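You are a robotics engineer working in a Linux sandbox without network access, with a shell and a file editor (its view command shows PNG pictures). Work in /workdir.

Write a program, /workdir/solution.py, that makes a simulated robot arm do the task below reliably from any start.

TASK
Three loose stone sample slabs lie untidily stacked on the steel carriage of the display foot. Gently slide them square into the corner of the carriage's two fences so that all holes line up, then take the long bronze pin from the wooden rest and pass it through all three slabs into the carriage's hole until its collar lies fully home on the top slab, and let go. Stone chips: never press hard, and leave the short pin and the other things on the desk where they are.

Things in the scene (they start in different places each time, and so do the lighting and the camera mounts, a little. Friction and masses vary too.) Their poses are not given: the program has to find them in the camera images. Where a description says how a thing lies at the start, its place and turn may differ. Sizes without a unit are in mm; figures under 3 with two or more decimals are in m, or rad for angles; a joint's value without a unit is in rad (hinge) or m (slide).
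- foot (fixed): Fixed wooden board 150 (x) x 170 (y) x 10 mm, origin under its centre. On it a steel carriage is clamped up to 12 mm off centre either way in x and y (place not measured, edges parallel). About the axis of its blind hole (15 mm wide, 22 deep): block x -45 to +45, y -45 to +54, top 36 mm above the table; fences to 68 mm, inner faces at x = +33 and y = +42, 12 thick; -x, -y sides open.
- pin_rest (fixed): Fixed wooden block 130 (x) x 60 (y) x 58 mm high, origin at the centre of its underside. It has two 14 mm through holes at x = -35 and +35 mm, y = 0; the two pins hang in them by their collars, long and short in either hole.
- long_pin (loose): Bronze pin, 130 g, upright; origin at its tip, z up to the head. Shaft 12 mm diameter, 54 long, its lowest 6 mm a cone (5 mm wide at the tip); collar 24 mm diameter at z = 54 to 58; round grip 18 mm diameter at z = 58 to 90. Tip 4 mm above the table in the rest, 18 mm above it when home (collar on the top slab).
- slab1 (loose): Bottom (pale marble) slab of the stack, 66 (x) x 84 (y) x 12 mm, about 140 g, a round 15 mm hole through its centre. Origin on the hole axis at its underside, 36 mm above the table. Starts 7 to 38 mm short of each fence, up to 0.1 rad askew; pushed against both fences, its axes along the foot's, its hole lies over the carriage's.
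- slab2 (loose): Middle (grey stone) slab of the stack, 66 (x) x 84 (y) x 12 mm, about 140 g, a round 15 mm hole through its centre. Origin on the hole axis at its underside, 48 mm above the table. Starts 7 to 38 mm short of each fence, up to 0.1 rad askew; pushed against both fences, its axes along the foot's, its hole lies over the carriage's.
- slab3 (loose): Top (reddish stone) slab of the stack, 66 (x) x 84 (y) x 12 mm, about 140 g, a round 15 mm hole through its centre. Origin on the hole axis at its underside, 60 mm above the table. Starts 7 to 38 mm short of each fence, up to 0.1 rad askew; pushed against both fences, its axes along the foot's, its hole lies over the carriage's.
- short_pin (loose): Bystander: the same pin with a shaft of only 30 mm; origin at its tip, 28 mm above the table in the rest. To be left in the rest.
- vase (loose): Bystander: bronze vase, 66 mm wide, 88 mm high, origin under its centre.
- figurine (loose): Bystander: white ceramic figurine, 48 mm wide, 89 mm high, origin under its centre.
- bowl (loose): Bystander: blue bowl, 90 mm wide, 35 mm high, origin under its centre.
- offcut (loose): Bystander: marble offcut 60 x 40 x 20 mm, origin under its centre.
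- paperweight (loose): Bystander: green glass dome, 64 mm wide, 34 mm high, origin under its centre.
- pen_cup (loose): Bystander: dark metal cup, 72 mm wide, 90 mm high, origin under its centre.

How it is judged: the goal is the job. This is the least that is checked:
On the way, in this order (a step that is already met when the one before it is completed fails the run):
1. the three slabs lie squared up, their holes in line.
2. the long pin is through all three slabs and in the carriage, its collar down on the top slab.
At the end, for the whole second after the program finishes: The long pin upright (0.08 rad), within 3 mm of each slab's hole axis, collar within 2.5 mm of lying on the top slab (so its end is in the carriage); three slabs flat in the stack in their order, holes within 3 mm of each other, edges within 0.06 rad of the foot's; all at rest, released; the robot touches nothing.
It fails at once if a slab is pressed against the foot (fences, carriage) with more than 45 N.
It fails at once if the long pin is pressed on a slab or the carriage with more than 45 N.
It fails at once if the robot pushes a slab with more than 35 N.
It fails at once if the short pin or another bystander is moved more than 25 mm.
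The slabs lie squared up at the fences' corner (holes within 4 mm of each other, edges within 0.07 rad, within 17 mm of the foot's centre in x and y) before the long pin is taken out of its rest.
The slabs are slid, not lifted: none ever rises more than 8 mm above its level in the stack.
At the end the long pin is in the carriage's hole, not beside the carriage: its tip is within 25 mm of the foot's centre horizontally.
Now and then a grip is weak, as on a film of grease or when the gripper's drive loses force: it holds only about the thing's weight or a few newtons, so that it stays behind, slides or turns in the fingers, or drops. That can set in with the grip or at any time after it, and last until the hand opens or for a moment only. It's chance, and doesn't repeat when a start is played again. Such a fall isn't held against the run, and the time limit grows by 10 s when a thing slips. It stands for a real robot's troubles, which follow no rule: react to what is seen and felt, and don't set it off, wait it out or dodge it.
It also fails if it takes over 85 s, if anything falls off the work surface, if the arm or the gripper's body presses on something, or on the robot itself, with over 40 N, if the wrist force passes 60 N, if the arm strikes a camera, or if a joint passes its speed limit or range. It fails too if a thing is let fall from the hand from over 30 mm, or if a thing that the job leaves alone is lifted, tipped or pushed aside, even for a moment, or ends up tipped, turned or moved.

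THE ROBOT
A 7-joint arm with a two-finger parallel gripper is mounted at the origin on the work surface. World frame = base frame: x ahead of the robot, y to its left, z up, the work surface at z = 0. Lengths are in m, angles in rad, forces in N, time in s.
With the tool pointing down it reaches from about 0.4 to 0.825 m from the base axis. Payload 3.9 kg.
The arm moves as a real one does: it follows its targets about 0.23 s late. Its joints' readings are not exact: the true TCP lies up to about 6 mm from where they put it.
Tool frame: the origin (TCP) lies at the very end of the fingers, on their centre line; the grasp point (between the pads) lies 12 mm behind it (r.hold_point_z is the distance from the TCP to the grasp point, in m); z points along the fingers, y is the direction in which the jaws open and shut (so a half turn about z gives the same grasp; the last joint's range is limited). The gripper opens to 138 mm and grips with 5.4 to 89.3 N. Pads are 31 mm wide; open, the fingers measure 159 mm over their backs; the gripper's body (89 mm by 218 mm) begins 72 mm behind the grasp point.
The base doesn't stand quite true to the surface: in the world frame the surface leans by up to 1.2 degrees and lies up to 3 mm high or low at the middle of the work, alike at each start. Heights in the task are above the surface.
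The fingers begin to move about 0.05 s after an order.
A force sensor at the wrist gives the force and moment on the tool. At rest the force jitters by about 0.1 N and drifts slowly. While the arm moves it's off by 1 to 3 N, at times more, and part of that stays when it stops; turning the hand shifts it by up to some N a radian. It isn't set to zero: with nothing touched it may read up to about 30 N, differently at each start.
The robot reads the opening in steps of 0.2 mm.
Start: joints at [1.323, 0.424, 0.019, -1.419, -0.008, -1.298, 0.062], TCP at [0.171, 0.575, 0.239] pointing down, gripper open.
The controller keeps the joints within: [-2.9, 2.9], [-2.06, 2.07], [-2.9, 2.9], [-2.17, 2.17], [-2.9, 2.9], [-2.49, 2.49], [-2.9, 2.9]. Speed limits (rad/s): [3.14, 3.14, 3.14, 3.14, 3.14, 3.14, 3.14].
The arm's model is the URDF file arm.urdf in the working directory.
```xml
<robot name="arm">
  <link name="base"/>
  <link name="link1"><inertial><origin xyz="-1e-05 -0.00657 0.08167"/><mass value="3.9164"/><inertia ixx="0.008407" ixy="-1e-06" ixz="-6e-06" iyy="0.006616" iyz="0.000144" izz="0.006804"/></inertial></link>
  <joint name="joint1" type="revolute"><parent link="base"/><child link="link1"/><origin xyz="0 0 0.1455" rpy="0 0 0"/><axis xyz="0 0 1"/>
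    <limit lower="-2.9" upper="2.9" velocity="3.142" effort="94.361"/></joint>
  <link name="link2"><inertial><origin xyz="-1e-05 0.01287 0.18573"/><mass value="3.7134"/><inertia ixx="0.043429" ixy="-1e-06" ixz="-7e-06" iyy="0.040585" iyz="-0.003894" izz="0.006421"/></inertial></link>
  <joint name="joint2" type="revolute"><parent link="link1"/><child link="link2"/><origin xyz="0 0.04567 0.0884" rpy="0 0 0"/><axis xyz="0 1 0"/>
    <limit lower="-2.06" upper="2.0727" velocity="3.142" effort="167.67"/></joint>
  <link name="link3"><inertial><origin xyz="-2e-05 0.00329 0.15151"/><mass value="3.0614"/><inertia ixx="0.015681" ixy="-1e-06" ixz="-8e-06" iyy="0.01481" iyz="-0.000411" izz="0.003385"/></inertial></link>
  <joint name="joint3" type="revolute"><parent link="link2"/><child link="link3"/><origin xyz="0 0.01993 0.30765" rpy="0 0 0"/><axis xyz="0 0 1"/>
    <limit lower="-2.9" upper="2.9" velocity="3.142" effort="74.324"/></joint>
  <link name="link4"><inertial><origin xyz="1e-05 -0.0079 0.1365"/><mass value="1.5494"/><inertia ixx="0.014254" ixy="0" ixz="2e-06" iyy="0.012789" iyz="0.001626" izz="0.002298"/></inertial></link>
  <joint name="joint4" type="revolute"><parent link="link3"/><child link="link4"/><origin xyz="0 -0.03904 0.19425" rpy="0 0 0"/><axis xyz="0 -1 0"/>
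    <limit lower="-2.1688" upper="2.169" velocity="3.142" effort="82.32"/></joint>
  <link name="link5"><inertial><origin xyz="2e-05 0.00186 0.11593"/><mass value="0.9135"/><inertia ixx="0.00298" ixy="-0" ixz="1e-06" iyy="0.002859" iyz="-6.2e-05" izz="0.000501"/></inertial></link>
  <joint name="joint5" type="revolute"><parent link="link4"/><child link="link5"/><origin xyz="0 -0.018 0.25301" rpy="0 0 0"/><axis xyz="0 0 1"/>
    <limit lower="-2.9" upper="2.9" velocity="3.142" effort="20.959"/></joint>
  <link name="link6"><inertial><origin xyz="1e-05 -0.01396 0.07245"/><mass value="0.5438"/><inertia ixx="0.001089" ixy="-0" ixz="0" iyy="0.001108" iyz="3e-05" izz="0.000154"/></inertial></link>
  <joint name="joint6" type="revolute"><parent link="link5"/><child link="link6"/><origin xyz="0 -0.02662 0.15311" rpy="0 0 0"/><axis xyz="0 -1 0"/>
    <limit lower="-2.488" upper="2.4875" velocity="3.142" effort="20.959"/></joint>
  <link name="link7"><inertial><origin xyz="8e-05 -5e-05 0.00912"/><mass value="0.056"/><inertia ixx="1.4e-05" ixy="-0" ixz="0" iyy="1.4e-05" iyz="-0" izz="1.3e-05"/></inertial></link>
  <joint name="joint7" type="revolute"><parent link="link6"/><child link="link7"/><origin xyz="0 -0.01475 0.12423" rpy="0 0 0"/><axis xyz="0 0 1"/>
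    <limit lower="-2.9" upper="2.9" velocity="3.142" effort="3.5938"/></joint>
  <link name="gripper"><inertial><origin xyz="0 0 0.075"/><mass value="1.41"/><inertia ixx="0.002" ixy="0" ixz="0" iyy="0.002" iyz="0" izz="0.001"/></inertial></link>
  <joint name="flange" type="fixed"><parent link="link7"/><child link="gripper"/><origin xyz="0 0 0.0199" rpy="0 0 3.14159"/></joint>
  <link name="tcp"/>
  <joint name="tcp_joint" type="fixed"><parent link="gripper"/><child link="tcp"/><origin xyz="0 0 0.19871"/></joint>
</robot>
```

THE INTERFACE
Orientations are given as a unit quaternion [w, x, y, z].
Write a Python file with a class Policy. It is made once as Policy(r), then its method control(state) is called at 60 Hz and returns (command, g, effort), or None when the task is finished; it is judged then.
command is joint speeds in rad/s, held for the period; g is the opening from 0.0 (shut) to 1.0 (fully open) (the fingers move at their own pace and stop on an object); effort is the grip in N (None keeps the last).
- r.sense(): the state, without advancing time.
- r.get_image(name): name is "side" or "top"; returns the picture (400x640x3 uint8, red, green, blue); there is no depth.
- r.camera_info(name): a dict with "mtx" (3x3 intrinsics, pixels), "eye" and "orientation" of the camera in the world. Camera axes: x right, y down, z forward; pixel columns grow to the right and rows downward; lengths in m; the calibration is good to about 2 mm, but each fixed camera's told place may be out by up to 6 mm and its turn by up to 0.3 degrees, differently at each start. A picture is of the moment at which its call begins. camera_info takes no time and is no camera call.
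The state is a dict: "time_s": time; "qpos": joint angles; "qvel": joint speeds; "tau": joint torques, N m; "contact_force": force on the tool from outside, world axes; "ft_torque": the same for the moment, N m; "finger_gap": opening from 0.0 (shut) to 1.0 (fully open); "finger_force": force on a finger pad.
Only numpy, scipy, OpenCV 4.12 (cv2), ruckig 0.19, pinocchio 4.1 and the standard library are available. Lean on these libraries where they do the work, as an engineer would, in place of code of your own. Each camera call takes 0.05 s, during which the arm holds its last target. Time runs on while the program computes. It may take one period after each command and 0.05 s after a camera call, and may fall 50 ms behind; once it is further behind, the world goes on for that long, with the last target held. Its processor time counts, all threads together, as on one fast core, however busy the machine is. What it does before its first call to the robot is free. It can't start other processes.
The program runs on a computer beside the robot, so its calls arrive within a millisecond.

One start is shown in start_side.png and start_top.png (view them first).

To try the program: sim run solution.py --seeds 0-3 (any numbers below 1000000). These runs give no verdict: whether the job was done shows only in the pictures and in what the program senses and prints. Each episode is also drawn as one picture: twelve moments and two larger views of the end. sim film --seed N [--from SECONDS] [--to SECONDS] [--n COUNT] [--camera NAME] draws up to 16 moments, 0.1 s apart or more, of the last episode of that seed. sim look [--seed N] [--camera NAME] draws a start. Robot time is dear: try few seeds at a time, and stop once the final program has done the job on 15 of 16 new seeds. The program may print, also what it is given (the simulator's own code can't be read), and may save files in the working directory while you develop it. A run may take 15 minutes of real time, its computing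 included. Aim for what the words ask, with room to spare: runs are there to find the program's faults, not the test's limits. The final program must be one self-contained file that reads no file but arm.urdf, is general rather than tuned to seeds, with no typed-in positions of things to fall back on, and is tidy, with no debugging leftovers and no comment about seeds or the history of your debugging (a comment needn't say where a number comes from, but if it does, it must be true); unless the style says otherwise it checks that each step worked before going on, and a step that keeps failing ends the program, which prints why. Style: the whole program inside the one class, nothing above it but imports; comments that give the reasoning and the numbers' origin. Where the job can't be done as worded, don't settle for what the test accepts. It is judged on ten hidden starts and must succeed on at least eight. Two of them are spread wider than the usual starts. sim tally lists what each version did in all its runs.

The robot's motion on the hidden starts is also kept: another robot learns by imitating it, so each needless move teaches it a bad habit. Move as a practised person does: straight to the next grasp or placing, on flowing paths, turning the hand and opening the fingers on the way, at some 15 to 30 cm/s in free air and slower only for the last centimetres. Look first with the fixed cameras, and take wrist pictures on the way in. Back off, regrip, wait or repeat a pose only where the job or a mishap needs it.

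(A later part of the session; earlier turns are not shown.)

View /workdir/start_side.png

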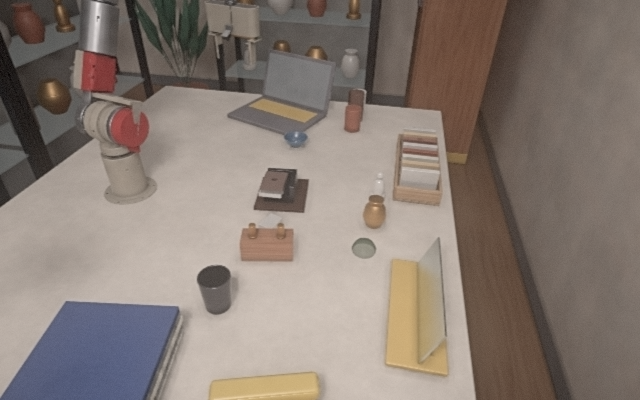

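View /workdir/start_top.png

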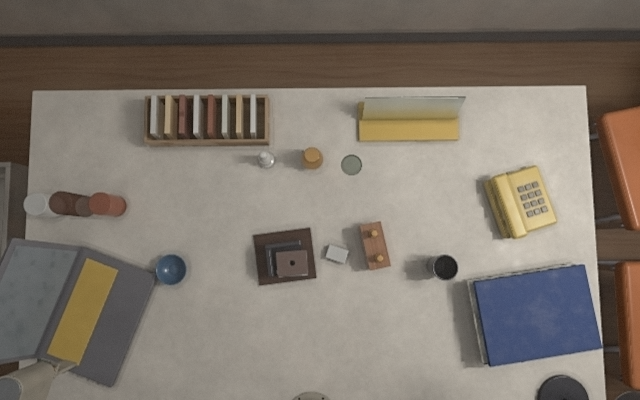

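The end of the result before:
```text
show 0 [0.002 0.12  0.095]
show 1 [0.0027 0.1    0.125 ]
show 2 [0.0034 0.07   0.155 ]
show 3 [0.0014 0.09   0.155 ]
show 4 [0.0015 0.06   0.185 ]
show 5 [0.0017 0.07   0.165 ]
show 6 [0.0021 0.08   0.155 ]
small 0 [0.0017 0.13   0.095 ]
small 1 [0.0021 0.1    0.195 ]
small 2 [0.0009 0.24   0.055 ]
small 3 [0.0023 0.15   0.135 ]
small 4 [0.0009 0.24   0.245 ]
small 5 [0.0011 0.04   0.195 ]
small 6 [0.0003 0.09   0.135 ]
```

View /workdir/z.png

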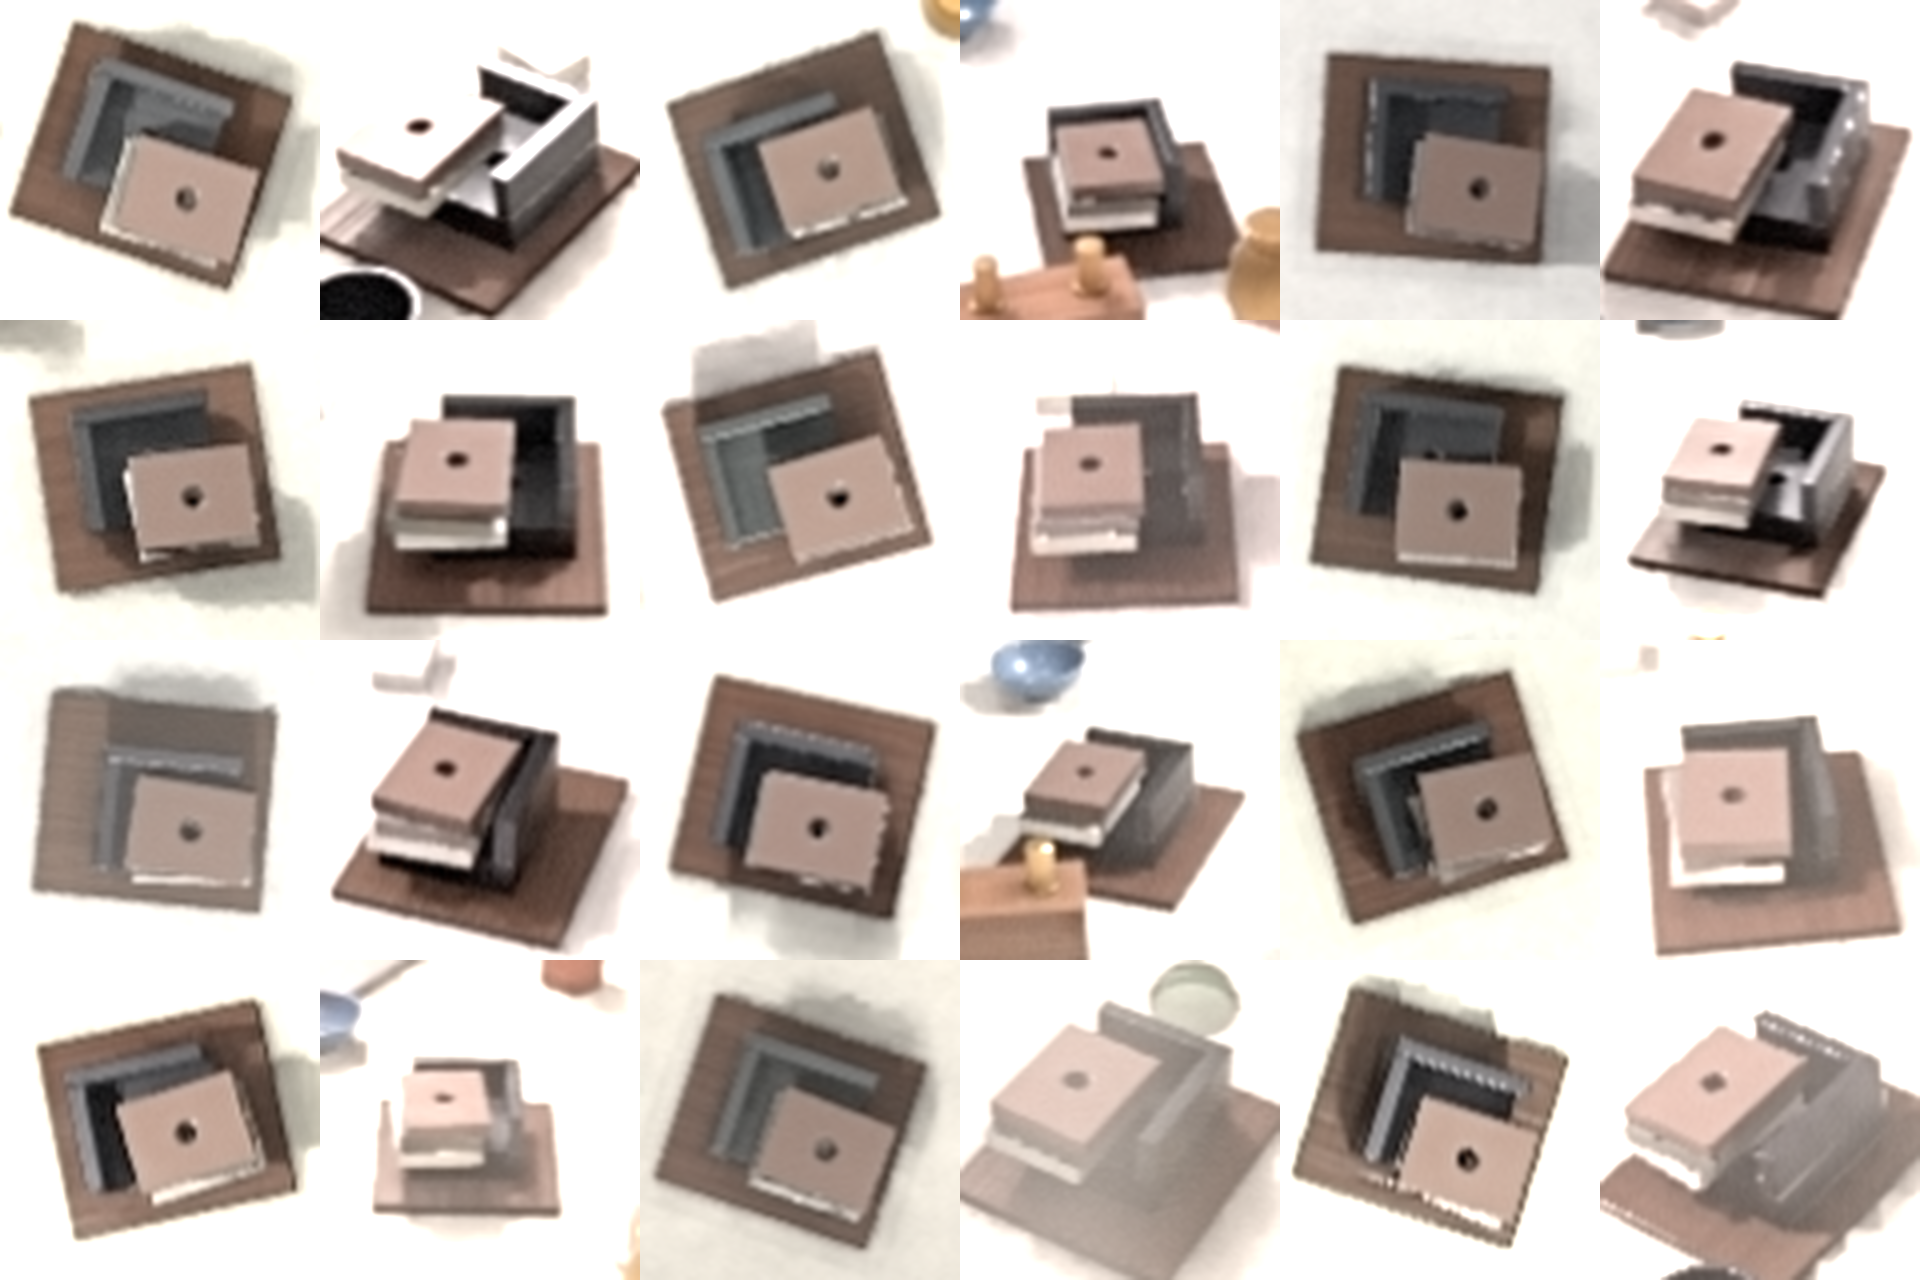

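```bash
cd /workdir; cat > dev/vis.py <<'E'
import cv2, numpy as np
from scipy.spatial.transform import Rotation
class Vis:
    surf_R=np.eye(3); surf_p=np.zeros(3)
    def camera(self, info):
        w, x, y, z = info["orientation"]
        R = self.surf_R.T @ Rotation.from_quat([x, y, z, w]).as_matrix()
        eye = self.surf_R.T @ (np.asarray(info["eye"]) - self.surf_p)
        return np.asarray(info["mtx"]) @ R.T, eye
    @staticmethod
    def project(cam, P):
        p = (np.asarray(P) - cam[1]) @ cam[0].T
        return p[..., :2] / p[..., 2:]
    @staticmethod
    def place(pose, P):
        c, s = np.cos(pose[2]), np.sin(pose[2])
        return np.asarray(P, float) @ np.array([[c, s, 0], [-s, c, 0], [0, 0, 1]]) + [pose[0], pose[1], 0]
    def sample(self, cam, img, P):
        uv = self.project(cam, P).astype(np.float32)
        return cv2.remap(img, uv[..., 0], uv[..., 1], cv2.INTER_LINEAR, borderMode=cv2.BORDER_REPLICATE)
    def plan_view(self, cam, img, pose, z, half, step):
        n = np.round(np.array(half) / step).astype(int)
        o, ex, ey = self.place(pose, [[-n[0]*step, -n[1]*step, z], [(1-n[0])*step, -n[1]*step, z], [-n[0]*step, (1-n[1])*step, z]])
        H = cam[0] @ np.column_stack([ey - o, ex - o, o - cam[1]])
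        return cv2.warpPerspective(img, H, (2*n[1]+1, 2*n[0]+1), flags=cv2.INTER_LINEAR | cv2.WARP_INVERSE_MAP, borderMode=cv2.BORDER_REPLICATE), n
    def find_rectangle(self, cam, feat, size, z, centre, half, yaws, step=0.005):
        best = (-np.inf, None)
        a, b = np.round(np.array(size) / 2 / step).astype(int)
        for yaw in yaws:
            view, n = self.plan_view(cam, feat, (*centre, yaw), z, half, step)
            along_y, along_x = cv2.blur(view, (2*b-3, 1)), cv2.blur(view, (1, 2*a-3))
            sides = [np.roll(m, -s*(k-1), ax) - np.roll(m, -s*(k+2), ax)
                     for m, k, ax in ((along_y, a, 0), (along_x, b, 1)) for s in (1, -1)]
            score = np.min(sides, 0) + 0.25*np.mean(sides, 0)
            score[:a+2]=score[-a-2:]=-9; score[:, :b+2]=score[:, -b-2:]=-9
            i = np.array(np.unravel_index(score.argmax(), score.shape))
            if score.max() > best[0]:
                best = (score.max(), np.r_[self.place((*centre, yaw), [*((i-n)*step), 0])[:2], yaw])
        return best[1], best[0]
    def fit_outline(self, cam, feat, pose, box, heights, sides=(0,1,2,3), reaches=(0.012,0.006,0.005), turn=True):
        pose = np.array(pose, float)
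        x0, x1, y0, y1 = box
        corners = np.array([[x1, y0, 0], [x1, y1, 0], [x0, y1, 0], [x0, y0, 0], [x1, y0, 0]])
        t = np.linspace(0.1, 0.9, 16)[:, None]
        for reach in reaches:
            eye = self.place((0, 0, -pose[2]), cam[1] - [pose[0], pose[1], 0])
            pts, nrm = [], []
            for k in sides:
                n = np.array([np.cos(k*np.pi/2), np.sin(k*np.pi/2), 0])
                z = heights[0] if (eye - corners[k]) @ n > 0 else heights[1]
                pts.append(corners[k] + t*(corners[k+1]-corners[k]) + [0, 0, z]); nrm.append(np.tile(n, (len(t), 1)))
            pts, nrm = np.vstack(pts), np.vstack(nrm)
            d = np.arange(-reach-0.002, reach+0.00201, 0.0005)
            prof = self.sample(cam, feat, self.place(pose, pts[:, None] + d[:, None]*nrm[:, None]))
            fall = np.maximum(prof[:, :-8] - prof[:, 8:], 0)
            w = np.maximum(fall - 0.6*fall.max(1, keepdims=True), 0) + 1e-9
            off = w @ d[4:-4] / w.sum(1)
            strength = np.minimum(fall.max(1) / (np.median(fall.max(1))+1e-9), 1)
            A = np.c_[nrm[:, :2], turn*(pts[:, 0]*nrm[:, 1] - pts[:, 1]*nrm[:, 0])]
            if len(sides)==4: A=np.c_[A,np.ones(len(A))]
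            wt = strength
            for _ in range(5):
                sol = np.linalg.lstsq(A*wt[:, None], off*wt, rcond=None)[0]
                res = off - A @ sol
                wt = strength / np.sqrt(1 + (res/0.001)**2)
            pose = np.r_[self.place(pose, [sol[0], sol[1], 0])[:2], pose[2] + sol[2]]
        return pose, np.mean(np.abs(res) < 0.0015)
    def find_slab(self, cam, img, near):
        view, n = self.plan_view(cam, img, near, 0.072, (0.06, 0.06), 0.001)
        grey = np.log(view.mean(2) + 5)
        r = np.hypot(*np.mgrid[-26:27, -26:27])
        disc, ring = (r < 6).astype(np.float32), ((r > 11) & (r < 26)).astype(np.float32)
        f = lambda a, k: cv2.filter2D(a, -1, k / k.sum())
        mean = f(grey, ring)
        rough = np.sqrt(np.maximum(f(grey**2, ring) - mean**2, 0))
        score = np.sqrt(np.maximum(f(grey**2, disc) - 2*mean*f(grey, disc) + mean**2, 0)) / (rough + 0.02)
        score[:26]=score[-26:]=0; score[:, :26]=score[:, -26:]=0
        i = np.array(np.unravel_index(score.argmax(), score.shape))
        colour = np.median(view[i[0]-26:i[0]+27, i[1]-26:i[1]+27][ring > 0], 0)
        like = -np.minimum(np.linalg.norm(img - colour, axis=2) / np.linalg.norm(colour), 0.3).astype(np.float32)
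        pose = np.r_[self.place(near, [*((i-n)*0.001), 0])[:2], near[2]]
        p,q=self.fit_outline(cam, like, pose, (-.033, .033, -.042, .042), (0.072, 0.072), reaches=(0.007, 0.005, 0.004))
        return p,q,score.max(),pose
    def survey(self, cam, img):
        log = np.log(img + 5)
        dark = -log.mean(2); red = log[..., 0] - log[..., 2]
        yaws = np.arange(-1.5, 1.6, 0.1)
        foot, s1 = self.find_rectangle(cam, dark, (.15, .17), .01, (.6, 0), (.55, .55), yaws)
        foot, q1 = self.fit_outline(cam, -img.mean(2), foot, (-.075, .075, -.085, .085), (0, .01))
        rest, s2 = self.find_rectangle(cam, red, (.13, .06), .058, (.6, 0), (.5, .5), yaws)
        rest, q2 = self.fit_outline(cam, red, rest, (-.065, .065, -.03, .03), (0, .058))
        car, q3 = self.fit_outline(cam, -red, foot, (-.03, .045, -.03, .054), (.01, .068), sides=(0, 1), reaches=(.016, .005), turn=False)
        slab, q4, s4,hole = self.find_slab(cam, img, np.r_[self.place(car, [-.022, -.022, 0])[:2], car[2]])
        return foot, rest, car, slab, hole, (s1, q1, s2, q2, q3, s4, q4)
E
cat > dev/vt.py <<'E'
from common import *
from vis import Vis
import time
np.set_printoptions(precision=3,suppress=True,linewidth=200)
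V=Vis();o=[]
for k,d in enumerate(load()):
    c=V.camera(d['top_i']);img=np.mean(d['top'][:2],0).astype(np.float32)
    t=time.process_time();foot,rest,car,slab,hole,q=V.survey(c,img);t=time.process_time()-t
    rel=lambda a,b:np.r_[1e3*V.place((0,0,-b[2]),[*(a-b)[:2],0])[:2].round(4),a[2]-b[2]]
    print(k,foot,rest,rel(car,foot)[:2],rel(slab,car),rel(hole,slab)[:2],np.round(q,2),round(t,2))
    row=[]
    for ctr,items in((foot,[(foot,(-.075,.075,-.085,.085),.01),(car,(-.045,.045,-.045,.054),.068),(slab,(-.033,.033,-.042,.042),.072)]),(rest,[(rest,(-.065,.065,-.03,.03),.058),(rest,(.026,.044,-.009,.009),.094),(rest,(-.044,-.026,-.009,.009),.094)])):
        u=V.project(c,[*ctr[:2],.03]);T=cv2.resize(cv2.getRectSubPix(img[...,::-1].copy(),(79,79),tuple(map(float,u))),None,fx=3,fy=3,interpolation=cv2.INTER_CUBIC)
        T=np.clip(T*1.4,0,255).astype(np.uint8)
        for p,b,z in items:
            P=(V.project(c,V.place(p,[[b[0],b[2],z],[b[1],b[2],z],[b[1],b[3],z],[b[0],b[3],z]]))-u)*3+118
            cv2.polylines(T,[(P*16).astype(np.int32)],True,(0,255,0),1,cv2.LINE_AA,4)
        row.append(T)
    o.append(np.hstack(row))
cv2.imwrite('z.png',np.vstack([np.hstack(o[i*4:i*4+4]) for i in range(6)]))
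E
OMP_NUM_THREADS=1 python3 dev/vt.py
```

View /workdir/z.png

```text
0 [ 0.461 -0.161 -0.342] [0.614 0.119 0.422] [12.2  6.4] [-34.6   -29.3     0.028] [ 2.6 -1.8] [ 1.17  0.95  0.45  0.97  0.91 23.11  0.78] 0.11
1 [0.608 0.123 0.313] [0.869 0.299 0.009] [-9.8  5.3] [-10.4   -26.8    -0.005] [ 0.4 -0.2] [ 1.21  1.    0.45  0.64  0.94 18.68  0.91] 0.15
2 [ 0.522 -0.208 -0.053] [0.588 0.293 0.595] [10.1 -1.7] [-32.    -18.3    -0.082] [ 2.3 -3.5] [ 0.94  1.    0.49  1.    0.97 29.58  0.88] 0.15
3 [ 0.583 -0.115  0.176] [0.867 0.287 0.016] [9.9 2.5] [-28.3   -23.     -0.051] [-0.7 -0. ] [ 1.03  0.97  0.41  0.59  0.97 33.41  0.83] 0.15
4 [ 0.498 -0.109  0.277] [ 0.545  0.199 -0.314] [9.8 8.1] [-31.8   -30.5     0.028] [2.9 0.5] [ 1.12  0.95  0.4   0.73  1.   44.28  0.81] 0.14
5 [ 0.548  0.07  -0.155] [ 0.873  0.289 -0.001] [13.   3.9] [-32.3   -25.2     0.068] [-0.8 -0.8] [ 1.2   0.98  0.46  0.66  0.94 41.24  0.98] 0.14
6 [ 0.578 -0.143 -0.085] [0.508 0.162 0.257] [ -8.4 -13.2] [-12.4    -8.8    -0.058] [ 0.5 -0.1] [ 0.77  0.94  0.35  1.    1.   20.2   0.78] 0.15
7 [ 0.515  0.124 -0.189] [ 0.456 -0.04   0.247] [ 1.5 -5.3] [-18.9   -17.3     0.023] [-1.1 -0.7] [ 1.14  0.98  0.39  1.    1.   37.33  0.69] 0.15
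8 [ 0.604 -0.178  0.319] [ 0.865  0.282 -0.006] [-1.9 -5.9] [-17.9   -19.1    -0.079] [-0.1  0.1] [ 1.04  0.94  0.44  0.58  0.81 29.    0.88] 0.1
9 [0.59  0.226 0.19 ] [ 0.873  0.273 -0.027] [-1.2 -0.6] [-17.5   -22.8     0.085] [ 1.4 -1.3] [ 1.09  0.98  0.47  0.73  1.   35.25  0.92] 0.09
10 [ 0.65  -0.205 -0.307] [0.875 0.29  0.002] [ 1.1 -2.5] [-21.6   -20.5    -0.022] [ 0.6 -1.5] [ 0.91  0.98  0.35  0.66  1.   15.62  0.89] 0.09
11 [ 0.416 -0.287 -0.326] [ 0.569  0.189 -0.079] [  4.3 -12.3] [-23.6    -6.7     0.016] [ 0.6 -0.3] [ 1.07  0.95  0.45  0.95  0.84 36.62  0.94] 0.1
12 [ 0.524  0.205 -0.228] [0.865 0.278 0.017] [  7.7 -12.6] [-27.    -9.9    0.05] [ 0.  -0.1] [ 0.99  1.    0.45  0.66  1.   24.4   0.78] 0.13
13 [ 0.413  0.299 -0.171] [ 0.6   -0.228 -0.319] [ 7.6 -4.8] [-26.8   -18.7     0.089] [-0.2 -0.2] [ 0.76  1.    0.35  0.91  0.88 19.11  0.97] 0.09
14 [0.647 0.092 0.254] [ 0.494 -0.1    0.433] [1.9 5.5] [-20.1   -29.2     0.017] [-0.9  0.2] [ 1.08  0.95  0.4   0.98  0.91 33.61  0.88] 0.09
15 [ 0.486 -0.209 -0.316] [ 0.446  0.206 -0.347] [13.5  0.8] [-30.4   -24.2    -0.002] [-0.6  0.2] [ 0.84  0.94  0.32  0.92  1.   15.63  0.95] 0.09
16 [ 0.465 -0.072  0.101] [ 0.552  0.139 -0.852] [-7.5 -9.6] [-13.3   -12.6    -0.052] [ 1.4 -1.3] [ 1.06  0.97  0.47  0.92  0.94 46.76  0.83] 0.09
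17 [ 0.483 -0.227 -0.107] [ 0.869  0.296 -0.002] [-10.6  -6.7] [ -8.5   -12.6     0.039] [-0.5  0.6] [ 0.76  0.98  0.29  0.7   0.97 20.02  0.81] 0.09
18 [ 0.627  0.183 -0.293] [ 0.597 -0.128  0.128] [-7.9 -5.3] [-12.7   -20.4     0.063] [ 0.7 -0.7] [ 1.13  0.95  0.37  0.92  1.   24.48  0.78] 0.09
19 [ 0.419  0.205 -0.306] [ 0.59  -0.234  0.064] [8.9 9. ] [-26.7   -35.3     0.058] [-0.3 -0.7] [ 0.75  0.98  0.32  0.98  0.94 21.31  0.98] 0.09
20 [ 0.575 -0.066 -0.139] [0.863 0.274 0.002] [-3.2  5.6] [-15.5   -30.1     0.047] [-0.5  0.2] [ 1.12  0.98  0.38  0.59  0.97 43.41  0.83] 0.09
21 [ 0.608 -0.268 -0.286] [ 0.531  0.232 -0.085] [  4.7 -13.7] [-23.5    -7.5    -0.012] [ 0.6 -2.5] [0.97 0.97 0.26 0.88 1.   9.85 0.83] 0.09
22 [ 0.451  0.086 -0.288] [0.867 0.29  0.008] [  1.8 -11.4] [-20.1   -8.5    0.06] [-1.  -0.4] [ 1.03  0.91  0.4   0.61  0.91 45.25  0.92] 0.09
23 [ 0.634 -0.164  0.013] [ 0.646  0.079 -0.236] [ 0.9 -7.7] [-18.8   -15.4     0.096] [-1.2  0.5] [ 0.95  0.94  0.36  0.8   0.91 33.36  0.95] 0.09
```

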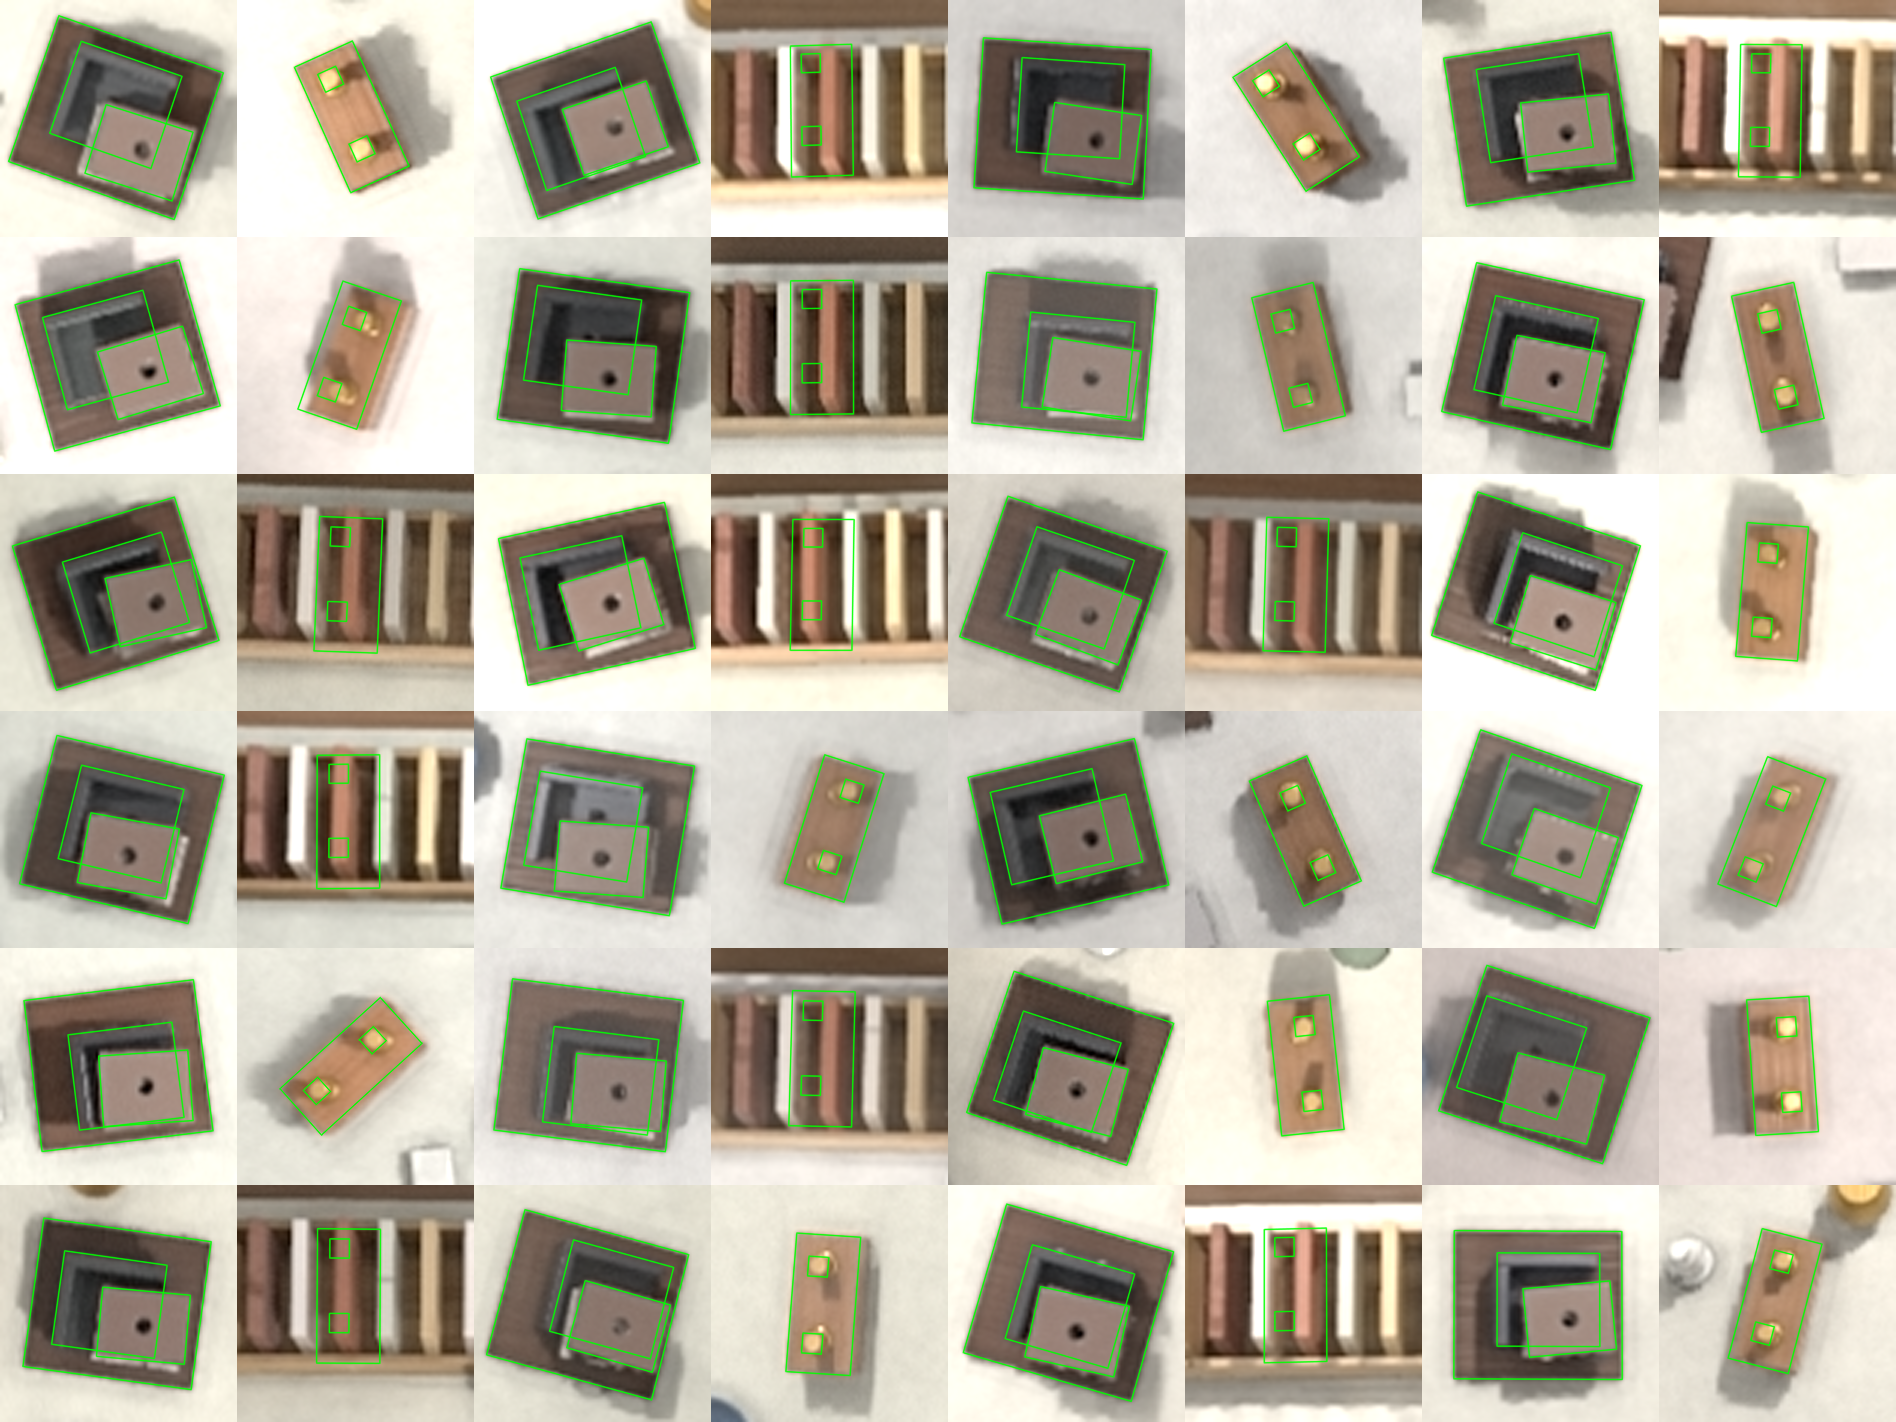

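```bash
cd /workdir; python3 - <<'E'
s=open('dev/vis.py').read()
s=s.replace("""            score = np.min(sides, 0) + 0.25*np.mean(sides, 0)
""","""            inner = (2*b-3, 2*a-3)
            rough = np.sqrt(np.maximum(cv2.blur(view**2, inner) - cv2.blur(view, inner)**2, 0))
            score = np.min(sides, 0) + 0.25*np.mean(sides, 0) - plain*rough
""").replace("yaws, step=0.005","yaws, plain=0, step=0.005").replace("(.5, .5), yaws)","(.5, .5), yaws, 1.5)")
open('dev/vis.py','w').write(s)
E
OMP_NUM_THREADS=1 python3 dev/vt.py | cut -c1-160
cat > dev/mot.py <<'E'
import pinocchio as pin, pickle
from ruckig import Ruckig, InputParameter, OutputParameter, ControlInterface, Result, Synchronization
class Mot(Vis):
    DT=1/60
    def __init__(s,r):
        s.r=r; s.m=pin.buildModelFromUrdf('arm.urdf'); s.d=s.m.createData(); s.f=s.m.getFrameId('tcp')
        s.g=1.; s.eff=20.; s.log=[]; s.pics=[]
        s.q=np.array([1.323, 0.424, 0.019, -1.419, -0.008, -1.298, 0.062]); s.u=s.q.copy()
        p,R=s.fk(s.q)
        s.otg=Ruckig(4,s.DT); s.inp=InputParameter(4); s.out=OutputParameter(4)
        s.inp.current_position=[*p,np.arctan2(R[1,0],R[0,0])]
        s.inp.max_velocity=[.3,.3,.25,1.5]; s.inp.max_acceleration=[.8,.8,.8,4]; s.inp.max_jerk=[6,6,6,30]
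        s.gen=s.main()
    def fk(s,q):
        pin.framesForwardKinematics(s.m,s.d,q);T=s.d.oMf[s.f];return s.surf_R.T@(T.translation-s.surf_p),s.surf_R.T@T.rotation
    def ik(s,x):
        q=s.q.copy();R=Rotation.from_euler('z',x[3]).as_matrix()@np.diag([1.,-1,-1]);free=[0,1,3,4,5,6]
        for _ in range(2):
            p0,R0=s.fk(q);e=np.r_[s.surf_R@(x[:3]-p0),s.surf_R@pin.log3(R@R0.T)]
            J=pin.computeFrameJacobian(s.m,s.d,q,s.f,pin.LOCAL_WORLD_ALIGNED)[:,free]
            q[free]+=np.linalg.solve(J,e)
        return q
    def control(s,st):
        s.st=st; s.p,s.R=s.fk(st['qpos']); s.F=st['contact_force']
        s.log.append(np.r_[st['time_s'],s.inp.current_position[:3],s.p,st['contact_force'],st['ft_torque'],st['finger_gap'],st['finger_force'],s.g,s.q,st['qpos']])
        try: next(s.gen)
        except StopIteration:
            pickle.dump((np.array(s.log),s.pics),open('last.pkl','wb'));return None
        s.done=s.otg.update(s.inp,s.out)==Result.Finished; s.out.pass_to_input(s.inp)
        q=s.ik(np.array(s.inp.current_position))
        u=q+.13*(q-s.q)*60; s.q=q
        v=np.clip((u-s.u)*60,-2.5,2.5); s.u=s.u+v/60
        return v,s.g,s.eff
    def wait(s,T):
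        for _ in range(int(T*60)): yield
    def go(s,x,v=(0,0,0)):
        s.inp.control_interface=ControlInterface.Position; s.inp.target_position=list(x); s.inp.target_velocity=[*v,0]
        yield
        while not s.done: yield
    def vel(s,v):
        s.inp.control_interface=ControlInterface.Velocity; s.inp.target_velocity=[*v,0]
    def meanF(s,n): return np.mean([l[7:10] for l in s.log[-n:]],0)
    def touch(s,d,v,thr,dist):
        d=np.array(d,float);s.vel(d*v);yield from s.wait(.25);F0=s.meanF(10);p0=s.p
        while -(s.meanF(2)-F0)@d<thr and (s.p-p0)@d<dist: yield
        s.vel([0,0,0]);s.hit=s.p.copy()
    def snap(s,*cs):
        for c in cs: s.pics.append((c,s.r.get_image(c),s.r.camera_info(c),s.fk(s.st['qpos']),s.st['finger_gap']))
E
cat > dev/mk.sh <<'E'
#!/bin/bash
cat dev/vis.py dev/mot.py dev/$1.py > dev/_$1.py
E
cat > dev/plane.py <<'E'
class Policy(Mot):
    def main(s):
        s.g=0
        for k,(x,y) in enumerate([(.42,.2),(.7,.18),(.72,-.05),(.68,-.3),(.38,-.28),(.56,0.02)]):
            yield from s.go([x,y,.13,0])
            v=.015 if k!=5 else .035
            yield from s.go([x,y,.022,0],(0,0,-v))
            yield from s.touch((0,0,-1),v,3,.045);print(s.hit.round(4).tolist())
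            yield from s.wait(.6 if k in(0,5) else .1)
            yield from s.go([x,y,.13,0])
E
dev/mk.sh plane; sim run dev/_plane.py --seeds 2-2; python3 - <<'E'
import pickle,cv2,numpy as np,sys
sys.path.insert(0,'dev');from plot import plot
L,P=pickle.load(open('last.pkl','rb'))
d=6
plot(L[d:,0],[('z',1e3*np.c_[L[:-d,3],L[d:,6]].clip(-.1,.02)),('xyz',1e3*(L[d:,4:7]-L[:-d,1:4])),('F',L[d:,7:10]-L[d,7:10])],H=350)
E
```

View /workdir/z.png

```text
0 [ 0.461 -0.161 -0.342] [0.614 0.119 0.422] [12.2  6.4] [-34.6   -29.3     0.028] [ 2.6 -1.8] [ 1.17  0.95  0.32  0.97  0.91 23.11  0.78] 0.12
1 [0.608 0.123 0.313] [0.869 0.299 0.003] [-9.8  5.3] [-10.4   -26.8    -0.005] [ 0.4 -0.2] [ 1.21  1.    0.31  0.64  0.94 18.68  0.91] 0.11
2 [ 0.522 -0.208 -0.053] [0.588 0.293 0.595] [10.1 -1.7] [-32.    -18.3    -0.082] [ 2.3 -3.5] [ 0.94  1.    0.28  1.    0.97 29.58  0.88] 0.11
3 [ 0.583 -0.115  0.176] [0.867 0.287 0.016] [9.9 2.5] [-28.3   -23.     -0.051] [-0.7 -0. ] [ 1.03  0.97  0.3   0.59  0.97 33.41  0.83] 0.11
4 [ 0.498 -0.109  0.277] [ 0.545  0.199 -0.314] [9.8 8.1] [-31.8   -30.5     0.028] [2.9 0.5] [ 1.12  0.95  0.31  0.73  1.   44.28  0.81] 0.11
5 [ 0.548  0.07  -0.155] [ 0.598 -0.187 -0.207] [13.   3.9] [-32.3   -25.2     0.068] [-0.8 -0.8] [ 1.2   0.98  0.32  0.92  0.94 41.24  0.98] 0.11
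6 [ 0.578 -0.143 -0.085] [0.508 0.162 0.257] [ -8.4 -13.2] [-12.4    -8.8    -0.058] [ 0.5 -0.1] [ 0.77  0.94  0.31  1.    1.   20.2   0.78] 0.11
7 [ 0.515  0.124 -0.189] [ 0.456 -0.04   0.247] [ 1.5 -5.3] [-18.9   -17.3     0.023] [-1.1 -0.7] [ 1.14  0.98  0.29  1.    1.   37.33  0.69] 0.11
8 [ 0.604 -0.178  0.319] [ 0.865  0.282 -0.006] [-1.9 -5.9] [-17.9   -19.1    -0.079] [-0.1  0.1] [ 1.04  0.94  0.35  0.58  0.81 29.    0.88] 0.11
9 [0.59  0.226 0.19 ] [ 0.873  0.273 -0.027] [-1.2 -0.6] [-17.5   -22.8     0.085] [ 1.4 -1.3] [ 1.09  0.98  0.26  0.73  1.   35.25  0.92] 0.11
10 [ 0.65  -0.205 -0.307] [0.875 0.29  0.002] [ 1.1 -2.5] [-21.6   -20.5    -0.022] [ 0.6 -1.5] [ 0.91  0.98  0.26  0.66  1.   15.62  0.89] 0.1
11 [ 0.416 -0.287 -0.326] [ 0.569  0.189 -0.079] [  4.3 -12.3] [-23.6    -6.7     0.016] [ 0.6 -0.3] [ 1.07  0.95  0.32  0.95  0.84 36.62  0.94] 0.11
12 [ 0.524  0.205 -0.228] [ 0.513 -0.193 -0.102] [  7.7 -12.6] [-27.    -9.9    0.05] [ 0.  -0.1] [ 0.99  1.    0.27  0.95  1.   24.4   0.78] 0.12
13 [ 0.413  0.299 -0.171] [ 0.6   -0.228 -0.319] [ 7.6 -4.8] [-26.8   -18.7     0.089] [-0.2 -0.2] [ 0.76  1.    0.29  0.91  0.88 19.11  0.97] 0.1
14 [0.647 0.092 0.254] [ 0.494 -0.1    0.433] [1.9 5.5] [-20.1   -29.2     0.017] [-0.9  0.2] [ 1.08  0.95  0.29  0.98  0.91 33.61  0.88] 0.1
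15 [ 0.486 -0.209 -0.316] [ 0.446  0.206 -0.347] [13.5  0.8] [-30.4   -24.2    -0.002] [-0.6  0.2] [ 0.84  0.94  0.27  0.92  1.   15.63  0.95] 0.1
16 [ 0.465 -0.072  0.101] [ 0.552  0.139 -0.852] [-7.5 -9.6] [-13.3   -12.6    -0.052] [ 1.4 -1.3] [ 1.06  0.97  0.38  0.92  0.94 46.76  0.83] 0.1
17 [ 0.483 -0.227 -0.107] [ 0.869  0.296 -0.002] [-10.6  -6.7] [ -8.5   -12.6     0.039] [-0.5  0.6] [ 0.76  0.98  0.17  0.7   0.97 20.02  0.81] 0.11
18 [ 0.627  0.183 -0.293] [ 0.597 -0.128  0.128] [-7.9 -5.3] [-12.7   -20.4     0.063] [ 0.7 -0.7] [ 1.13  0.95  0.27  0.92  1.   24.48  0.78] 0.11
19 [ 0.419  0.205 -0.306] [ 0.59  -0.234  0.064] [8.9 9. ] [-26.7   -35.3     0.058] [-0.3 -0.7] [ 0.75  0.98  0.18  0.98  0.94 21.31  0.98] 0.1
20 [ 0.575 -0.066 -0.139] [ 0.594  0.111 -0.169] [-3.2  5.6] [-15.5   -30.1     0.047] [-0.5  0.2] [ 1.12  0.98  0.29  0.77  0.97 43.41  0.83] 0.1
21 [ 0.608 -0.268 -0.286] [ 0.531  0.232 -0.084] [  4.7 -13.7] [-23.5    -7.5    -0.012] [ 0.6 -2.5] [0.97 0.97 0.19 0.88 1.   9.85 0.83] 0.11
22 [ 0.451  0.086 -0.288] [ 0.581 -0.073 -0.232] [  1.8 -11.4] [-20.1   -8.5    0.06] [-1.  -0.4] [ 1.03  0.91  0.26  0.94  0.91 45.25  0.92] 0.11
23 [ 0.634 -0.164  0.013] [ 0.646  0.079 -0.236] [ 0.9 -7.7] [-18.8   -15.4     0.096] [-1.2  0.5] [ 0.95  0.94  0.25  0.8   0.91 33.36  0.95] 0.11
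seed 2: ran (32.85 s)
  peaks (forces smoothed over 0.04 s; joint_speed as a share of its limit): {'wrist_N': 35.64, 'joint_speed': 0.29}
  printed:
    [0.4198, 0.1998, -0.0014]
    [0.6998, 0.1801, -0.0067]
    [0.7198, -0.0499, -0.0065]
    [0.6798, -0.2999, -0.0055]
    [0.3794, -0.2802, 0.0002]
    [0.5598, 0.02, -0.0036]
seed 2 drawn, picture: /workdir/pics/film_27_2.png
1 run
```

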